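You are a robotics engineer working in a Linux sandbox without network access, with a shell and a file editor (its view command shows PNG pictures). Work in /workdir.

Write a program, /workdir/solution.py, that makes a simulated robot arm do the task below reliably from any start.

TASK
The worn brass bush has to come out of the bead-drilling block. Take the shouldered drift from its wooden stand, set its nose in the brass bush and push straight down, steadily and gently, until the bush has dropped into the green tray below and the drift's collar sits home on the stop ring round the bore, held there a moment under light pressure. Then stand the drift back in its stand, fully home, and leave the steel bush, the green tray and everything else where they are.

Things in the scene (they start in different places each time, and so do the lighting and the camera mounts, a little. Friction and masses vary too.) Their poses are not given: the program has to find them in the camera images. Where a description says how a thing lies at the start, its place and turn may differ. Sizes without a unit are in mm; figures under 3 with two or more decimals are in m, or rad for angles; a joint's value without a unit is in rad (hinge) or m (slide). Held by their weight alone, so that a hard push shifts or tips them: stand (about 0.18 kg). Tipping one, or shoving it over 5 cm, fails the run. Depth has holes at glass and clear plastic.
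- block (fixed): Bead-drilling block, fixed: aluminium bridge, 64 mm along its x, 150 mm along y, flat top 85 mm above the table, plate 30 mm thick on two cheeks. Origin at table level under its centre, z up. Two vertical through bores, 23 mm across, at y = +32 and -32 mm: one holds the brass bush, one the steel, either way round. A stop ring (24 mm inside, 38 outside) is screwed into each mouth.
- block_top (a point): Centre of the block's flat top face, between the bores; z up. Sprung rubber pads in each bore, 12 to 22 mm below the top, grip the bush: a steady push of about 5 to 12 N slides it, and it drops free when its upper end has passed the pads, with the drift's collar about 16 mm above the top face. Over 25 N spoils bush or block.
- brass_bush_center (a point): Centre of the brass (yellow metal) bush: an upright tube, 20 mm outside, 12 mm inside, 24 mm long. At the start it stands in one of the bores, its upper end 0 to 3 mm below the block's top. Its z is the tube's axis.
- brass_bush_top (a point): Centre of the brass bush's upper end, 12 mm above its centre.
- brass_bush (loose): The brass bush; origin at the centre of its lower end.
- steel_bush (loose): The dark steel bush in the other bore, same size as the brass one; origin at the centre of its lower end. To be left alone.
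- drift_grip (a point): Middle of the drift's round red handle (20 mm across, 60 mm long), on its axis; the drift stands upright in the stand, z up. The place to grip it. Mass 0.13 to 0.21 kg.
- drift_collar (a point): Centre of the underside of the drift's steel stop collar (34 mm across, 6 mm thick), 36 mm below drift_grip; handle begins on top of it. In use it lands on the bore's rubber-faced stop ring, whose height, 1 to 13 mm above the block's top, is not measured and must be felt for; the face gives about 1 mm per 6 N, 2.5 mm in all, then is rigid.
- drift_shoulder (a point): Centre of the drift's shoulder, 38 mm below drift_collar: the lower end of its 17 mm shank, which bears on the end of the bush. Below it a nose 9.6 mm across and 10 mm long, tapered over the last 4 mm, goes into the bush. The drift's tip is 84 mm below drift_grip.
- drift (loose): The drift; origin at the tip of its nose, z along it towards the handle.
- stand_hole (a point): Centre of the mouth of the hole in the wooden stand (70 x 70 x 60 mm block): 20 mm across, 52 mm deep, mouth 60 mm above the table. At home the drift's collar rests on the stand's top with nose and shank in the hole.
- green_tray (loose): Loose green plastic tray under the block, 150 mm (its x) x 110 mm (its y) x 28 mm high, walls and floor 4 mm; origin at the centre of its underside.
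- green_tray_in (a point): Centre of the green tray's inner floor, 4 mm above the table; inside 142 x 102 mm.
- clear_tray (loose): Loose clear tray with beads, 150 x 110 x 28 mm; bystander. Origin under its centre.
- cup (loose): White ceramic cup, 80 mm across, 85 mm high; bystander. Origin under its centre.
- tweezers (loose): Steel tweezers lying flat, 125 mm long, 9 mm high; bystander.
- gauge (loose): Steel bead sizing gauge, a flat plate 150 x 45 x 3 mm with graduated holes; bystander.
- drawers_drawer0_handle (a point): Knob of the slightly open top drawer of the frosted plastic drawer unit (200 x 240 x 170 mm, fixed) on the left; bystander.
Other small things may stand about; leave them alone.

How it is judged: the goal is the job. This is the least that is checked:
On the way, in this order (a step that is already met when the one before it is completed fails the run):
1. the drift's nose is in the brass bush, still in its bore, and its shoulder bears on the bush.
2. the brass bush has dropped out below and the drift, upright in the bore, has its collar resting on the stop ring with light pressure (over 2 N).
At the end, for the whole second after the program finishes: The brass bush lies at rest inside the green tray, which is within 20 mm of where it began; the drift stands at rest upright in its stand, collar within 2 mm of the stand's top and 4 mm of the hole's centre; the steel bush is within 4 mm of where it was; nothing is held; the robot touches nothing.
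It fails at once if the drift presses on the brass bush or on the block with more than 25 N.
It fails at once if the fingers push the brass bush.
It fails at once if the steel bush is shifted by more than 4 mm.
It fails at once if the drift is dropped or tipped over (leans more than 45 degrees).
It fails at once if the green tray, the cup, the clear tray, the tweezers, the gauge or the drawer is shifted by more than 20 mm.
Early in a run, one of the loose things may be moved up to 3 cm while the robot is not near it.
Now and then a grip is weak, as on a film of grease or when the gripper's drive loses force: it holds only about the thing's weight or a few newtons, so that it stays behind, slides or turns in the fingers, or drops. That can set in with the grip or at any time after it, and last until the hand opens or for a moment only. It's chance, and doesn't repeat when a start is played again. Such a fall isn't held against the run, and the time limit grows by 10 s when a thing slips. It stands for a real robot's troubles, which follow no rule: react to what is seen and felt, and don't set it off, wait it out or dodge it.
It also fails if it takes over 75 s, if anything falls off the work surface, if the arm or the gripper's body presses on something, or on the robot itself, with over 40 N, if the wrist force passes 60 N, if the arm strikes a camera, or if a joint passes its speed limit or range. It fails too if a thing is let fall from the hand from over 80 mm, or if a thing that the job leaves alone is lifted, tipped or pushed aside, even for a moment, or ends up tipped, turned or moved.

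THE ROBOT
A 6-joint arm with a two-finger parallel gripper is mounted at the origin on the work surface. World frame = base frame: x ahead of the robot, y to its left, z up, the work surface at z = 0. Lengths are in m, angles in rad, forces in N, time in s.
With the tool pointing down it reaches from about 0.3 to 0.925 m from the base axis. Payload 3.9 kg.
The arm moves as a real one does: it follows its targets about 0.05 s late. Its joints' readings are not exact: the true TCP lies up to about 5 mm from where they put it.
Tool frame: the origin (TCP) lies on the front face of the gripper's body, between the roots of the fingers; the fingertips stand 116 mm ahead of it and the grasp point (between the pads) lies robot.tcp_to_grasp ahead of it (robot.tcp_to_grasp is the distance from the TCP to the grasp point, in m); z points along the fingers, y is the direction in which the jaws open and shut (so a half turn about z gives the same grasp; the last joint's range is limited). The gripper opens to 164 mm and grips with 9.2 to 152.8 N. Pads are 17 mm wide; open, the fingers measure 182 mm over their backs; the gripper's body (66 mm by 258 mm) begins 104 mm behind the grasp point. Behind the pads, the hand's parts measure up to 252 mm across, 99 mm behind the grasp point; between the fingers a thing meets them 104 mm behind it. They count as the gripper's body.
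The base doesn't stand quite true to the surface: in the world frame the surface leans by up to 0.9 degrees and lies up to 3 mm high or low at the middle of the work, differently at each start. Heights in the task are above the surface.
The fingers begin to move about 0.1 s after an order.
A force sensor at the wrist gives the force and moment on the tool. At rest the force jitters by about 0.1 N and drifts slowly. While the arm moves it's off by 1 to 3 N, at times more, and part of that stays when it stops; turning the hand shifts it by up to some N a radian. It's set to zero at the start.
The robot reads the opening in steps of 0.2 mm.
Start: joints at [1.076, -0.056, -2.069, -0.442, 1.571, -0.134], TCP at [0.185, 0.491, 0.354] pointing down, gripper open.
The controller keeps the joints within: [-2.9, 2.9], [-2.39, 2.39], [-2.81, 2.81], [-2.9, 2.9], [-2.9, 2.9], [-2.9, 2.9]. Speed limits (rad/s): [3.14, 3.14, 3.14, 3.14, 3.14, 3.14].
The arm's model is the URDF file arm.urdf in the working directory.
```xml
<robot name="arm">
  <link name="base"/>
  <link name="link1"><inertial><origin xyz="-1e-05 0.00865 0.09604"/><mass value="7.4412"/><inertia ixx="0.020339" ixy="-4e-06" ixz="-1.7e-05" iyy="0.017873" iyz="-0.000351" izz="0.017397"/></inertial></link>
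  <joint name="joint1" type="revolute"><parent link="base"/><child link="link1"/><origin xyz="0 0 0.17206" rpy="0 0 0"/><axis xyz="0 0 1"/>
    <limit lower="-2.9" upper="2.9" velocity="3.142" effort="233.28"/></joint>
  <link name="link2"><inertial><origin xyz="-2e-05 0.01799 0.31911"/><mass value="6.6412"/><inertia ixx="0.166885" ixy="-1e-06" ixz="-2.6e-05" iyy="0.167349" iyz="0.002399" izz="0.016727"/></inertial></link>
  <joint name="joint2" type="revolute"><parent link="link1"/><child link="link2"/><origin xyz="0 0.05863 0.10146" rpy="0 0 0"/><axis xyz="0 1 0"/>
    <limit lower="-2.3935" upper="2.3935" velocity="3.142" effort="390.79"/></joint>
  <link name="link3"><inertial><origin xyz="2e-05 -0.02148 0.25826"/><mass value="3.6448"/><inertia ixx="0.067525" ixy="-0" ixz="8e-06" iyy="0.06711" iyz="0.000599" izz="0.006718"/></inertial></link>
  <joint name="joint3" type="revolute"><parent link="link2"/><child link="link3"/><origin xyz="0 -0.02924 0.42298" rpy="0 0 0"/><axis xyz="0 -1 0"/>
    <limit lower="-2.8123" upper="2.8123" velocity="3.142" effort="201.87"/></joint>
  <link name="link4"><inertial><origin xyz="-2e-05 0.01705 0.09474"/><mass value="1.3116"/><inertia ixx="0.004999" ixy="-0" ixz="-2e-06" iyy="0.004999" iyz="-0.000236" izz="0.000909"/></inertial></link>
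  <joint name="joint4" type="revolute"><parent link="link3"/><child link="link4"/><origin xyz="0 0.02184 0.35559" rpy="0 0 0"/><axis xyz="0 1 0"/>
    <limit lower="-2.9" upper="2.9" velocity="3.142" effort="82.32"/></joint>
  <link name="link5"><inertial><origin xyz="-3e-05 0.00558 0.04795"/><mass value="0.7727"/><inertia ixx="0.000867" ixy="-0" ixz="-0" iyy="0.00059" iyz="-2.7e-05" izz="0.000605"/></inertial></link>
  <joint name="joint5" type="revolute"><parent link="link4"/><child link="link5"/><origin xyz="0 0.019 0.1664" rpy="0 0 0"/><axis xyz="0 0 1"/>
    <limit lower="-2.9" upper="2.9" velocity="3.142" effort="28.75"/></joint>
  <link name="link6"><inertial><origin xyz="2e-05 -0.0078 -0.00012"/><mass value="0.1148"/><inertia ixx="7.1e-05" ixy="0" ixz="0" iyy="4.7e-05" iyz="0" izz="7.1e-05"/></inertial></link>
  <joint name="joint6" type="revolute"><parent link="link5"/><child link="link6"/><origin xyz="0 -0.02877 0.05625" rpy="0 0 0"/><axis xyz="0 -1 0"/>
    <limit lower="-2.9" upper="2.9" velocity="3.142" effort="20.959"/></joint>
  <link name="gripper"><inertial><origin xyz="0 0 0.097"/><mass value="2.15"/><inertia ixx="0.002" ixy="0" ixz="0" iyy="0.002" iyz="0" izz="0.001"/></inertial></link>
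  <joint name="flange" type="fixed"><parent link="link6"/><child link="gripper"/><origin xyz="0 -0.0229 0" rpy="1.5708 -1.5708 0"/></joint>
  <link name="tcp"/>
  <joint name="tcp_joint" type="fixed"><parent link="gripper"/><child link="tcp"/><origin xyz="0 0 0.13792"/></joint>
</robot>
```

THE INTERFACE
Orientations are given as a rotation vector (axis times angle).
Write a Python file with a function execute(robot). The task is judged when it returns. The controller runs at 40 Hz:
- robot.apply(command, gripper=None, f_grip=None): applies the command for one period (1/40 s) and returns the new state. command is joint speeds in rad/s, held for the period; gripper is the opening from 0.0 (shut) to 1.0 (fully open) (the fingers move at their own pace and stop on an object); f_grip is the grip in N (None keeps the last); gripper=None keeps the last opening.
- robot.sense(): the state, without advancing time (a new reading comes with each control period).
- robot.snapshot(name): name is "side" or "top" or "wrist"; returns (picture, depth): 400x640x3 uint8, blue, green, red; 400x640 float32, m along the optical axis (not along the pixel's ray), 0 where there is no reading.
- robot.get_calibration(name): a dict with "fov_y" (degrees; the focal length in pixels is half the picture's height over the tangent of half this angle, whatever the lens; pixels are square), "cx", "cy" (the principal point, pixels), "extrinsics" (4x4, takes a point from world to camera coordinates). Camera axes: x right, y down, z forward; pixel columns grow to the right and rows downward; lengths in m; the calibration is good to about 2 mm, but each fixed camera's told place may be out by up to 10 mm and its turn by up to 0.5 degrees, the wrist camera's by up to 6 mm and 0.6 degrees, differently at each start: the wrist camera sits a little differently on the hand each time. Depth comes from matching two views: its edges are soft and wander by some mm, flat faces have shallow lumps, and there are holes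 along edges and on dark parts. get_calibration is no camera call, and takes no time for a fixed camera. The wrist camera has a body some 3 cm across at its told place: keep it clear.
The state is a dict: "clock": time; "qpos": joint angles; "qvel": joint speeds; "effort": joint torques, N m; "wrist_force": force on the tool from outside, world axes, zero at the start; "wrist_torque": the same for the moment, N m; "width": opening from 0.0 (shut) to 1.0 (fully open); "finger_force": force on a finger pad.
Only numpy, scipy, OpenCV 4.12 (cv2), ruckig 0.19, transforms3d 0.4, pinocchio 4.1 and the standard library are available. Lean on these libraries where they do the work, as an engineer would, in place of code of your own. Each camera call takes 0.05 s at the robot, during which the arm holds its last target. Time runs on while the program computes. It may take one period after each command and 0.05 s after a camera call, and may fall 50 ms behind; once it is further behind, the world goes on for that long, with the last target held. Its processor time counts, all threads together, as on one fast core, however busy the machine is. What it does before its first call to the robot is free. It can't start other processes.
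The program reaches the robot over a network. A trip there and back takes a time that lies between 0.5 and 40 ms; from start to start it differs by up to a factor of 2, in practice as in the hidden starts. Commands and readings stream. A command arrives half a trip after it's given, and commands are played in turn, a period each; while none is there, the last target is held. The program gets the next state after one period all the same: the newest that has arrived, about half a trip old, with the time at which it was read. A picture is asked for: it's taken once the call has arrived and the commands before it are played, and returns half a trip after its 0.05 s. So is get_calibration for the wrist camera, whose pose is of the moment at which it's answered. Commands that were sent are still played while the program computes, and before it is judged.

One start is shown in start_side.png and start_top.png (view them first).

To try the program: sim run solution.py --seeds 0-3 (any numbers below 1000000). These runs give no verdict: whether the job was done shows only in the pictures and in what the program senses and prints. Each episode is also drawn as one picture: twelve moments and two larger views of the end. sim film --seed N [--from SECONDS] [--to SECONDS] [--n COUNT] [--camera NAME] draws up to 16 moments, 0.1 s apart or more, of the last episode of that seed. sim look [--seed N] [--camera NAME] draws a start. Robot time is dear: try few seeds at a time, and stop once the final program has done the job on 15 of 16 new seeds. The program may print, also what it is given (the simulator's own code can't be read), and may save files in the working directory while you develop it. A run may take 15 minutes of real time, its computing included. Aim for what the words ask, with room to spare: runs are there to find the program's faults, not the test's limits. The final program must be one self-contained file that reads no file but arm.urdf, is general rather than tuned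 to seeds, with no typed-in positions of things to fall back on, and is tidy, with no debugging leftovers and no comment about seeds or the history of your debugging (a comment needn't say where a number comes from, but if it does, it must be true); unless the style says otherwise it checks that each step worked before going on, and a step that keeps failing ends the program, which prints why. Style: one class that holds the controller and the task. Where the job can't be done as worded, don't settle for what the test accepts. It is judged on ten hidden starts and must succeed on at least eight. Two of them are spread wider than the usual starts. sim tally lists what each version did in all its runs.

View /workdir/start_side.png

View /workdir/start_top.png

```bash
cd /workdir; ls -la; cat arm.urdf | head -50; sim --help; nproc; python3 -V
```

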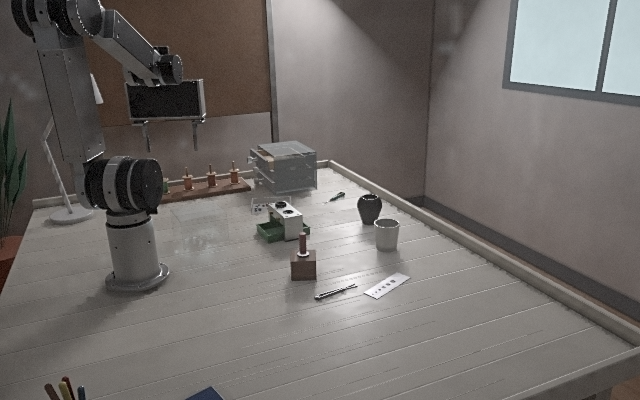

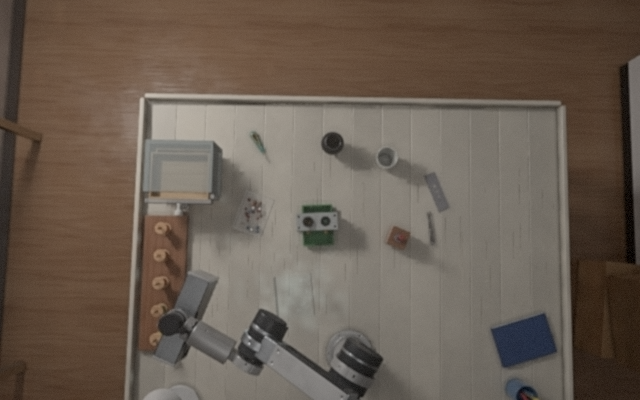

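```text
total 664
drwxr-xr-x  3 agent agent   4096 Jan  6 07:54 .
drwxr-xr-x 23 root  root    4096 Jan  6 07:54 ..
-rw-r--r--  1 agent agent   3058 Jan  1  1970 arm.urdf
drwxr-xr-x  2 agent agent   4096 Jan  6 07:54 pics
-rw-r--r--  1 agent agent 350782 Jan  1  1970 start_side.png
-rw-r--r--  1 agent agent 308580 Jan  1  1970 start_top.png
<robot name="arm">
  <link name="base"/>
  <link name="link1"><inertial><origin xyz="-1e-05 0.00865 0.09604"/><mass value="7.4412"/><inertia ixx="0.020339" ixy="-4e-06" ixz="-1.7e-05" iyy="0.017873" iyz="-0.000351" izz="0.017397"/></inertial></link>
  <joint name="joint1" type="revolute"><parent link="base"/><child link="link1"/><origin xyz="0 0 0.17206" rpy="0 0 0"/><axis xyz="0 0 1"/>
    <limit lower="-2.9" upper="2.9" velocity="3.142" effort="233.28"/></joint>
  <link name="link2"><inertial><origin xyz="-2e-05 0.01799 0.31911"/><mass value="6.6412"/><inertia ixx="0.166885" ixy="-1e-06" ixz="-2.6e-05" iyy="0.167349" iyz="0.002399" izz="0.016727"/></inertial></link>
  <joint name="joint2" type="revolute"><parent link="link1"/><child link="link2"/><origin xyz="0 0.05863 0.10146" rpy="0 0 0"/><axis xyz="0 1 0"/>
    <limit lower="-2.3935" upper="2.3935" velocity="3.142" effort="390.79"/></joint>
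  <link name="link3"><inertial><origin xyz="2e-05 -0.02148 0.25826"/><mass value="3.6448"/><inertia ixx="0.067525" ixy="-0" ixz="8e-06" iyy="0.06711" iyz="0.000599" izz="0.006718"/></inertial></link>
  <joint name="joint3" type="revolute"><parent link="link2"/><child link="link3"/><origin xyz="0 -0.02924 0.42298" rpy="0 0 0"/><axis xyz="0 -1 0"/>
    <limit lower="-2.8123" upper="2.8123" velocity="3.142" effort="201.87"/></joint>
  <link name="link4"><inertial><origin xyz="-2e-05 0.01705 0.09474"/><mass value="1.3116"/><inertia ixx="0.004999" ixy="-0" ixz="-2e-06" iyy="0.004999" iyz="-0.000236" izz="0.000909"/></inertial></link>
  <joint name="joint4" type="revolute"><parent link="link3"/><child link="link4"/><origin xyz="0 0.02184 0.35559" rpy="0 0 0"/><axis xyz="0 1 0"/>
    <limit lower="-2.9" upper="2.9" velocity="3.142" effort="82.32"/></joint>
  <link name="link5"><inertial><origin xyz="-3e-05 0.00558 0.04795"/><mass value="0.7727"/><inertia ixx="0.000867" ixy="-0" ixz="-0" iyy="0.00059" iyz="-2.7e-05" izz="0.000605"/></inertial></link>
  <joint name="joint5" type="revolute"><parent link="link4"/><child link="link5"/><origin xyz="0 0.019 0.1664" rpy="0 0 0"/><axis xyz="0 0 1"/>
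    <limit lower="-2.9" upper="2.9" velocity="3.142" effort="28.75"/></joint>
  <link name="link6"><inertial><origin xyz="2e-05 -0.0078 -0.00012"/><mass value="0.1148"/><inertia ixx="7.1e-05" ixy="0" ixz="0" iyy="4.7e-05" iyz="0" izz="7.1e-05"/></inertial></link>
  <joint name="joint6" type="revolute"><parent link="link5"/><child link="link6"/><origin xyz="0 -0.02877 0.05625" rpy="0 0 0"/><axis xyz="0 -1 0"/>
    <limit lower="-2.9" upper="2.9" velocity="3.142" effort="20.959"/></joint>
  <link name="gripper"><inertial><origin xyz="0 0 0.097"/><mass value="2.15"/><inertia ixx="0.002" ixy="0" ixz="0" iyy="0.002" iyz="0" izz="0.001"/></inertial></link>
  <joint name="flange" type="fixed"><parent link="link6"/><child link="gripper"/><origin xyz="0 -0.0229 0" rpy="1.5708 -1.5708 0"/></joint>
  <link name="tcp"/>
  <joint name="tcp_joint" type="fixed"><parent link="gripper"/><child link="tcp"/><origin xyz="0 0 0.13792"/></joint>
</robot>usage: sim [-h] {run,look,film,tally} ...

positional arguments:
  {run,look,film,tally}

options:
  -h, --help            show this help message and exit
4
Python 3.13.15
```

```bash
cd /workdir; for c in run look film tally; do sim $c --help; done; ls pics; sim look --seed 0 --camera wrist; for s in 1 2 3 4 5 6; do sim look --seed $s --camera top; done
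```

```text
usage: sim run [-h] [--seeds SEEDS] [--film] program

positional arguments:
  program

options:
  -h, --help     show this help message and exit
  --seeds SEEDS
  --film
usage: sim look [-h] [--seed SEED] [--camera CAMERA]

options:
  -h, --help       show this help message and exit
  --seed SEED
  --camera CAMERA
usage: sim film [-h] [--seed SEED] [--from START] [--to STOP] [--n N]
                [--camera CAMERA]

options:
  -h, --help       show this help message and exit
  --seed SEED
  --from START
  --to STOP
  --n N
  --camera CAMERA
usage: sim tally [-h] [program]

positional arguments:
  program

options:
  -h, --help  show this help message and exit
picture: /workdir/pics/look_1.png
picture: /workdir/pics/look_2.png
picture: /workdir/pics/look_3.png
picture: /workdir/pics/look_4.png
picture: /workdir/pics/look_5.png
picture: /workdir/pics/look_6.png
picture: /workdir/pics/look_7.png
```

```bash
cd /workdir; python3 -c "
import cv2,numpy as np
im=[cv2.imread(f'pics/look_{i}.png') for i in range(2,8)]
print(im[0].shape)
cv2.imwrite('m.png',np.vstack([np.hstack(im[i:i+2]) for i in (0,2,4)]))"
```

View /workdir/m.png

View /workdir/pics/look_1.png

```text
(400, 640, 3)
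```

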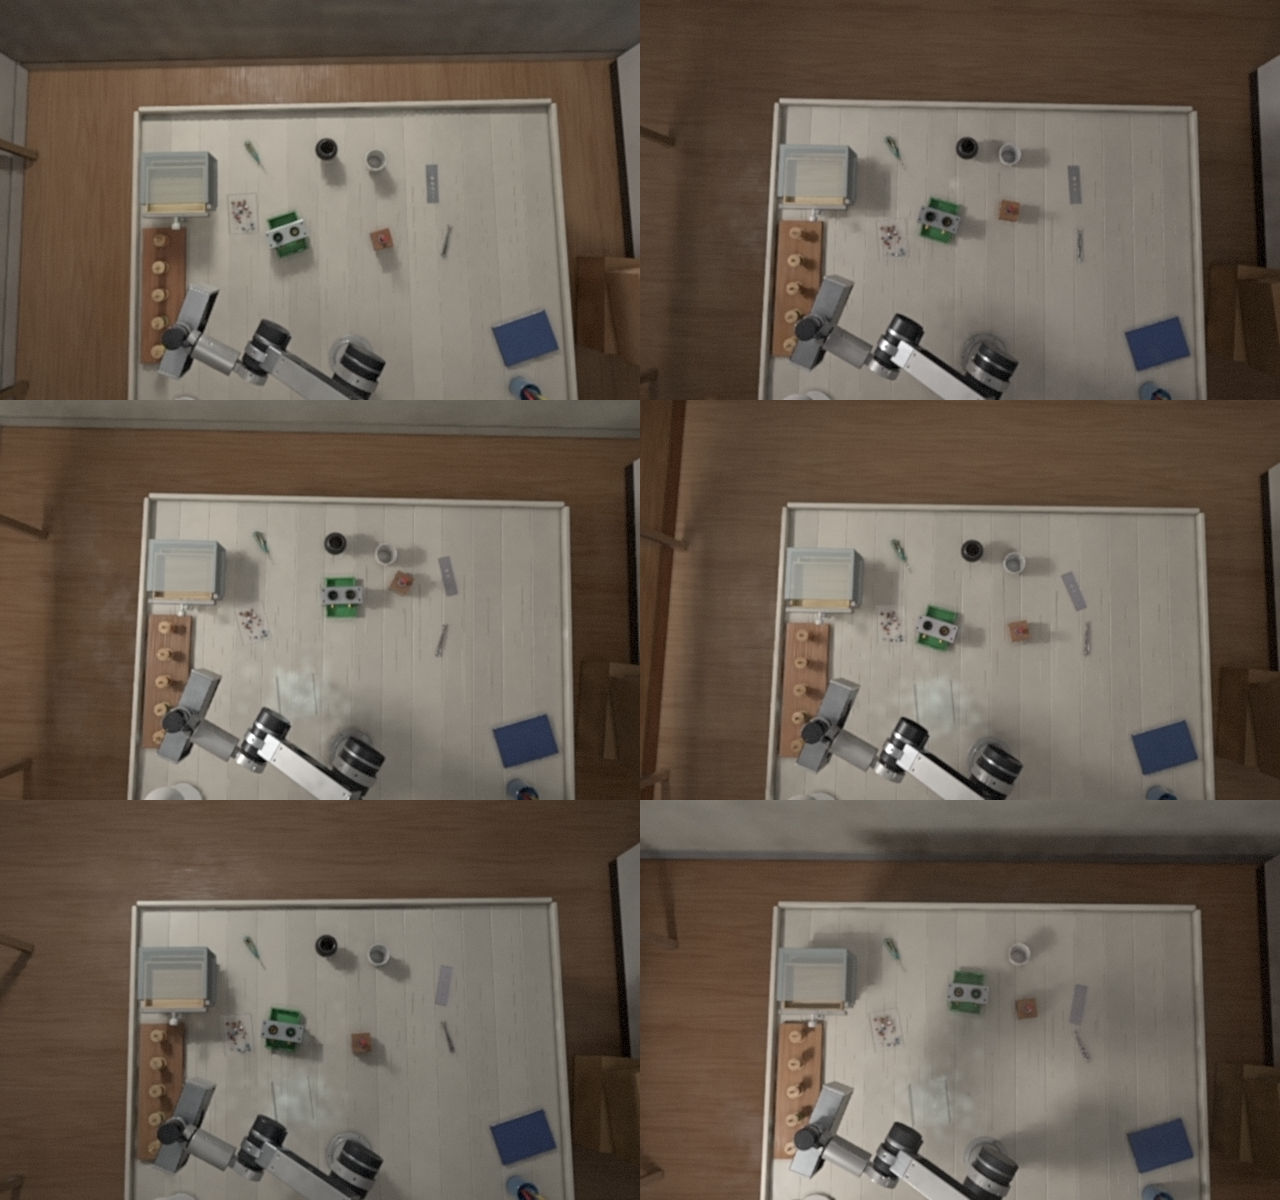

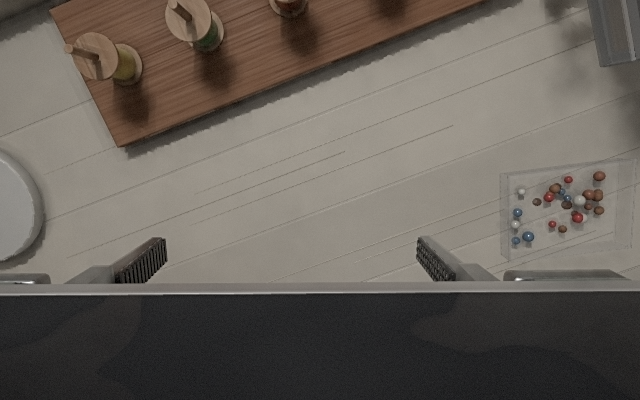

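```bash
cd /workdir; mkdir -p d; cat > p0.py <<'E'
import numpy as np, pickle, pinocchio as pin, time
def execute(robot):
    m=pin.buildModelFromUrdf('arm.urdf'); d=m.createData()
    s=robot.sense(); print(s, robot.tcp_to_grasp, [a for a in dir(robot) if not a.startswith('_')])
    pin.framesForwardKinematics(m,d,np.array(s['qpos'])); T=d.oMf[m.getFrameId('tcp')].homogeneous
    np.set_printoptions(precision=4,suppress=True)
    print(T)
    o={}
    for n in ('top','side','wrist'):
        c=robot.get_calibration(n); o[n]=(robot.snapshot(n),c); print(n,c); print(np.linalg.inv(c['extrinsics']))
    print(np.linalg.inv(T)@np.linalg.inv(c['extrinsics']))
    pickle.dump(o,open('d/p0_%d.pkl'%int(time.time()*10),'wb'))
E
sim run p0.py --seeds 0; ls d
```

```text
seed 0: ran (1.51 s)
  peaks (forces smoothed over 0.04 s; joint_speed as a share of its limit): {'wrist_N': 0.03, 'joint_speed': 0.0}
  printed:
    {'clock': 0.0, 'qpos': array([ 1.07578606, -0.05624313, -2.0695138 , -0.44137199,  1.57080063,
           -0.13423796]), 'qvel': array([ 1.02615863e-03, -1.05354445e-03, -1.49704073e-03, -4.46570688e-04,
           -1.56740815e-03, -7.35788352e-05]), 'effort': array([-4.44090485e-02, -3.16224656e+01,  2.94676669e+01, -7.81588003e+00,
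           -7.74160931e-03,  5.40658161e-03]), 'wrist_force': array([0., 0., 0.]), 'wrist_torque': array([-5.19305724e-05, -7.30679744e-04,  4.41995776e-04]), 'finger_force': 0.0, 'width': 1.0001889552602705} 0.1042 ['Unreachable', 'apply', 'get_calibration', 'sense', 'snapshot', 'tcp_to_grasp']
    [[ 0.353   0.9356 -0.0005  0.1852]
     [ 0.9356 -0.353  -0.001   0.491 ]
     [-0.0011 -0.0002 -1.      0.3537]
     [ 0.      0.      0.      1.    ]]
    top {'fov_y': 43.27621534333863, 'cx': 323.27954570388675, 'cy': 200.02541712719685, 'extrinsics': array([[-0.0102, -0.9999, -0.008 ,  0.0924],
           [-0.9949,  0.0109, -0.0998,  0.5893],
           [ 0.0999,  0.007 , -0.995 ,  1.8642],
           [ 0.    ,  0.    ,  0.    ,  1.    ]])}
    [[-0.0102 -0.9949  0.0999  0.401 ]
     [-0.9999  0.0109  0.007   0.073 ]
     [-0.008  -0.0998 -0.995   1.9144]
     [ 0.      0.      0.      1.    ]]
    side {'fov_y': 45.41363265360753, 'cx': 314.62333314938945, 'cy': 198.38732205075374, 'extrinsics': array([[ 0.923 , -0.3849,  0.0021, -0.5049],
           [-0.1196, -0.2922, -0.9489,  0.1941],
           [ 0.3658,  0.8755, -0.3157,  1.3447],
           [ 0.    ,  0.    ,  0.    ,  1.    ]])}
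    [[ 0.923  -0.1196  0.3658 -0.0027]
     [-0.3849 -0.2922  0.8755 -1.3149]
     [ 0.0021 -0.9489 -0.3157  0.6098]
     [ 0.      0.      0.      1.    ]]
    wrist {'fov_y': 56.84093735540726, 'cx': 311.5856838620856, 'cy': 204.67894887795833, 'extrinsics': array([[ 0.9358, -0.3526,  0.0005, -0.0154],
           [-0.3435, -0.9111,  0.2281,  0.4815],
           [-0.0799, -0.2136, -0.9736,  0.5971],
           [ 0.    ,  0.    ,  0.    ,  1.    ]])}
    [[ 0.9358 -0.3435 -0.0799  0.2275]
     [-0.3526 -0.9111 -0.2136  0.5608]
     [ 0.0005  0.2281 -0.9736  0.4715]
     [ 0.      0.      0.      1.    ]]
    [[ 0.0004 -0.9739 -0.227   0.0801]
     [ 1.      0.0002  0.0008  0.0149]
     [-0.0007 -0.227   0.9739 -0.1179]
     [ 0.      0.      0.      1.    ]]
1 run
p0_17992221930.pkl
```

```bash
cd /workdir; cat > v0.py <<'E'
import pickle,glob,numpy as np,cv2
o=pickle.load(open(sorted(glob.glob('d/p0*'))[0],'rb'))
def cloud(dep,c):
    f=200/np.tan(np.radians(c['fov_y'])/2); v,u=np.mgrid[:400,:640]
    P=np.stack([(u-c['cx'])/f*dep,(v-c['cy'])/f*dep,dep],-1); T=np.linalg.inv(c['extrinsics'])
    return P@T[:3,:3].T+T[:3,3]
rows=[]
for n,(a,b,c_,d_) in (('top',(120,280,220,476)),('side',(160,320,200,456))):
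    (im,dep),c=o[n]; W=cloud(dep,c)
    z=cv2.applyColorMap(np.clip((W[...,2]+.02)/.16*255,0,255).astype(np.uint8),cv2.COLORMAP_TURBO); z[dep==0]=0
    rows.append(cv2.resize(np.hstack([im[a:b,c_:d_],z[a:b,c_:d_]]),None,fx=3,fy=3,interpolation=cv2.INTER_NEAREST))
cv2.imwrite('m.png',np.vstack(rows))
E
python3 v0.py
```

View /workdir/m.png

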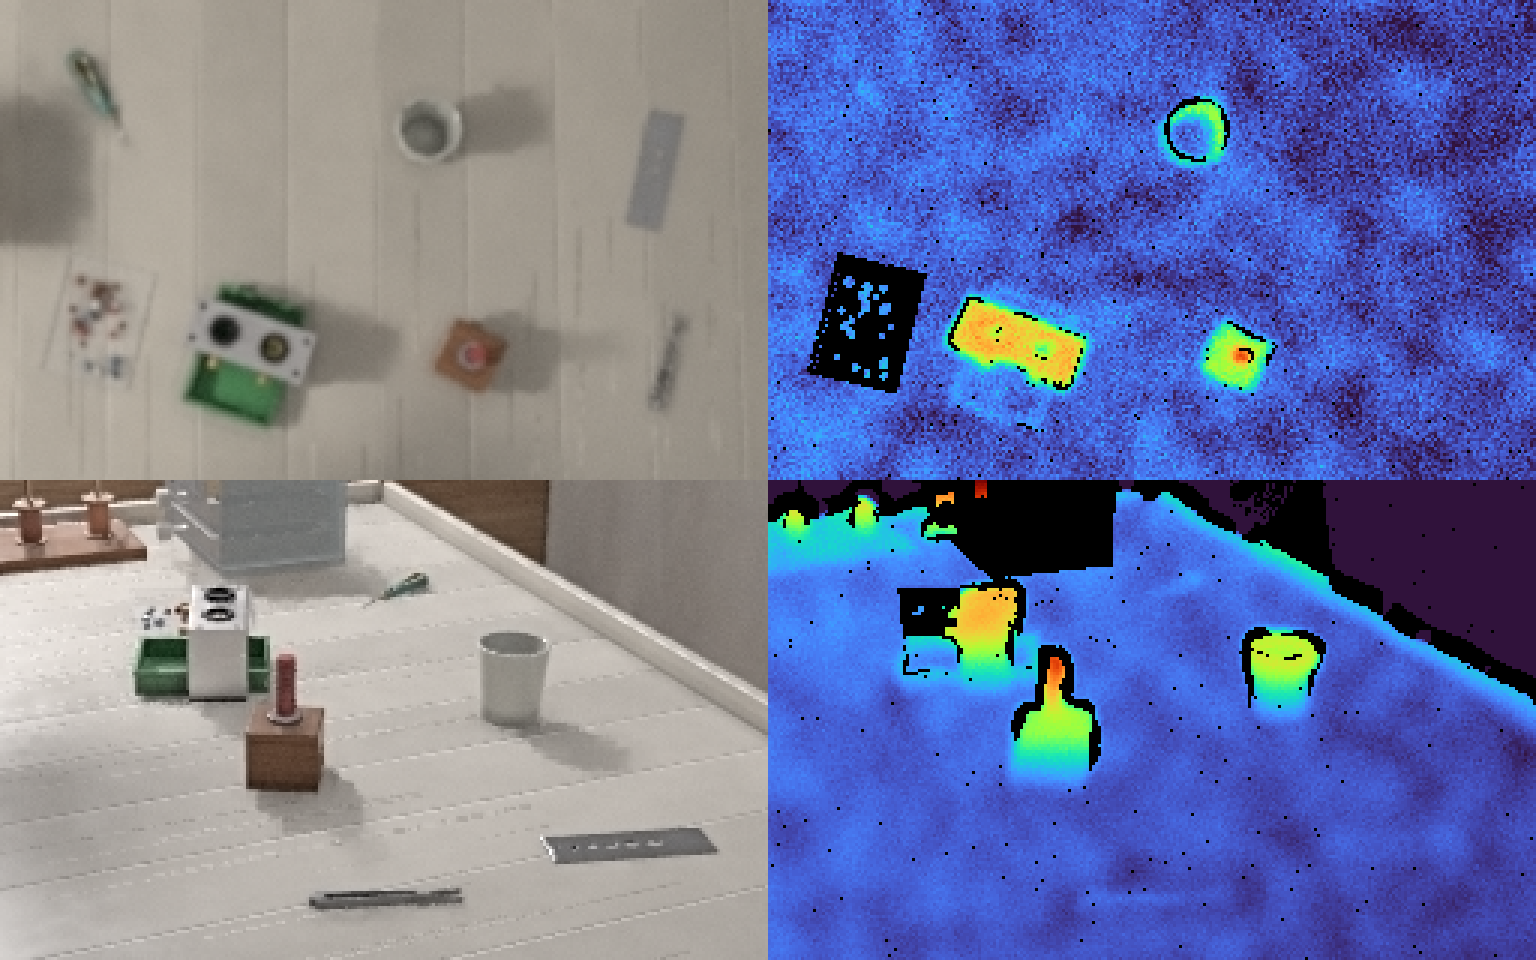

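```bash
cd /workdir; cat > p1.py <<'E'
import numpy as np, pickle, pinocchio as pin, time, cv2
from scipy.spatial.transform import Rotation as Rot
DT=1/40
def down(yaw):
    c,s=np.cos(yaw),np.sin(yaw); return np.array([[c,s,0],[s,-c,0],[0,0,-1.]])
def cloud(dep,c):
    f=200/np.tan(np.radians(c['fov_y'])/2); v,u=np.mgrid[:400,:640]
    P=np.stack([(u-c['cx'])/f*dep,(v-c['cy'])/f*dep,dep],-1); T=np.linalg.inv(c['extrinsics'])
    return P@T[:3,:3].T+T[:3,3]
class P:
    def __init__(s,r):
        s.m=pin.buildModelFromUrdf('arm.urdf'); s.d=s.m.createData(); s.f=s.m.getFrameId('tcp'); s.r=r
        s.s=r.sense(); s.q=np.array(s.s['qpos']); s.log=[]; s.shots=[]
    def fk(s,q):
        pin.framesForwardKinematics(s.m,s.d,q); T=s.d.oMf[s.f].homogeneous.copy(); T[:3,3]+=T[:3,2]*0.1042; return T
    def ik(s,p,R):
        q=s.q.copy()
        for i in range(20):
            pin.framesForwardKinematics(s.m,s.d,q); T=s.d.oMf[s.f]
            e=np.r_[p-R[:,2]*0.1042-T.translation,pin.log3(R@T.rotation.T)]
            if abs(e).max()<1e-6:break
            q+=np.linalg.solve(pin.computeFrameJacobian(s.m,s.d,q,s.f,pin.LOCAL_WORLD_ALIGNED),e)
        return q
    def step(s,q,**k):
        s.s=s.r.apply((q-s.q)/DT,**k); s.q=q; s.log.append(dict(s.s,qc=q.copy(),T=s.fk(np.array(s.s['qpos'])),Tc=s.fk(q)))
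    def wait(s,t,**k):
        for i in range(int(t/DT)): s.step(s.q,**k)
    def move(s,p,R,t):
        T=s.fk(s.q); w=pin.log3(R@T[:3,:3].T); n=int(t/DT)
        for i in range(1,n+1):
            u=i/n; u=u**3*(10-15*u+6*u*u); s.step(s.ik(T[:3,3]+u*(p-T[:3,3]),pin.exp3(u*w)@T[:3,:3]))
    def shot(s,tag,n='wrist'):
        s.wait(.3); im,dep=s.r.snapshot(n); c=s.r.get_calibration(n); s.shots.append(dict(tag=tag,im=im,dep=dep,c=c,T=s.fk(np.array(s.r.sense()['qpos'])),t=s.s['clock'])); return im,dep,c
def execute(robot):
    s=P(robot)
    im,dep,c=s.shot('top','top'); W=cloud(dep,c)
    m=((W[...,2]>.045)&(W[...,2]<.15)&(dep>0)&(W[...,0]>.3)&(W[...,0]<.85)&(abs(W[...,1])<.35)).astype(np.uint8)
    n,lab=cv2.connectedComponents(m); C=[]
    for i in range(1,n):
        k=lab==i
        if k.sum()<100: continue
        col=im[k].mean(0); C.append((k.sum(),col[2]/col[1],W[k].mean(0))); print(C[-1])
    B=max(C,key=lambda c:c[0])[2]; S=max(C,key=lambda c:c[1])[2]
    yb=np.arctan2(B[1],B[0]); ys=np.arctan2(S[1],S[0])
    s.move(np.r_[B[:2],.2],down(yb),2.2); s.shot('b_hi')
    for a,z,o in ((0,.125,.03),(1.4,.125,.03),(0.7,.125,.03),(-1.4,.125,.03),(0,.125,0)):
        R=down(yb+a); s.move(np.r_[B[:2],z]-R[:,0]*o,R,1.6); s.shot('b')
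    s.move(np.r_[B[:2],.18],down(yb),.7)
    for a,z,o in ((0,.16,.03),(1.4,.16,.03),(-1.4,.16,.03),(0,.16,0)):
        R=down(ys+a); s.move(np.r_[S[:2],z]-R[:,0]*o,R,2); im,dep,c=s.shot('s')
    W=cloud(dep,c); k=(W[...,2]>.115)&(W[...,2]<.135)&(np.linalg.norm(W[...,:2]-S[:2],axis=-1)<.03)&(im[...,2]>1.4*im[...,1])
    H=np.median(W[k],axis=0); print(H,k.sum())
    s.wait(.8,gripper=.3); s.move(np.r_[H[:2],H[2]-.03],R,1.2); s.shot('pre')
    s.wait(1.2,gripper=0,f_grip=40); s.shot('grip')
    s.move(np.r_[H[:2],H[2]+.05],R,2); s.shot('up'); s.shot('side','side')
    s.move(np.r_[H[:2]-R[:2,0]*.05,H[2]+.05],R,1); s.shot('up'); 
    s.move(np.r_[B[:2],.2],down(yb),2.2); s.shot('overb'); s.wait(1)
    s.move(np.r_[B[:2],.185],down(yb),3); s.wait(1); s.move(np.r_[B[:2],.2],down(yb),1); s.wait(1)
    pickle.dump((s.shots,s.log),open('d/p1_%d.pkl'%int(time.time()*10),'wb'))
E
sim run p1.py --seeds 0-1; ls d
```

```text
seed 0: ran (41.79 s, 0.25 s of it while the program computed)
  peaks (forces smoothed over 0.04 s; joint_speed as a share of its limit): {'wrist_N': 2.14, 'joint_speed': 0.87}
  printed:
    (np.int64(733), np.float64(1.0136014256269323), array([0.46426928, 0.16123887, 0.07471422]))
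    (np.int64(221), np.float64(1.375466725236108), array([ 0.44289832, -0.10342911,  0.06052411]))
    [ 0.43683458 -0.11449538  0.1271474 ] 583
seed 1: ran (41.99 s, 0.15 s of it while the program computed)
  peaks (forces smoothed over 0.04 s; joint_speed as a share of its limit): {'wrist_N': 2.52, 'joint_speed': 0.87}
  printed:
    (np.int64(290), np.float64(1.0518453937808776), array([0.76672641, 0.09458145, 0.06939886]))
    (np.int64(694), np.float64(0.9756742464304601), array([0.45404368, 0.24797104, 0.0793092 ]))
    (np.int64(244), np.float64(1.399647613618697), array([ 0.42986497, -0.10410099,  0.06491881]))
    [ 0.4369688  -0.12068901  0.12632182] 543
seed 0 drawn, picture: /workdir/pics/film_3_0.png
seed 1 drawn, picture: /workdir/pics/film_3_1.png
2 run
p0_17992221930.pkl
p1_17992223458.pkl
p1_17992223483.pkl
```

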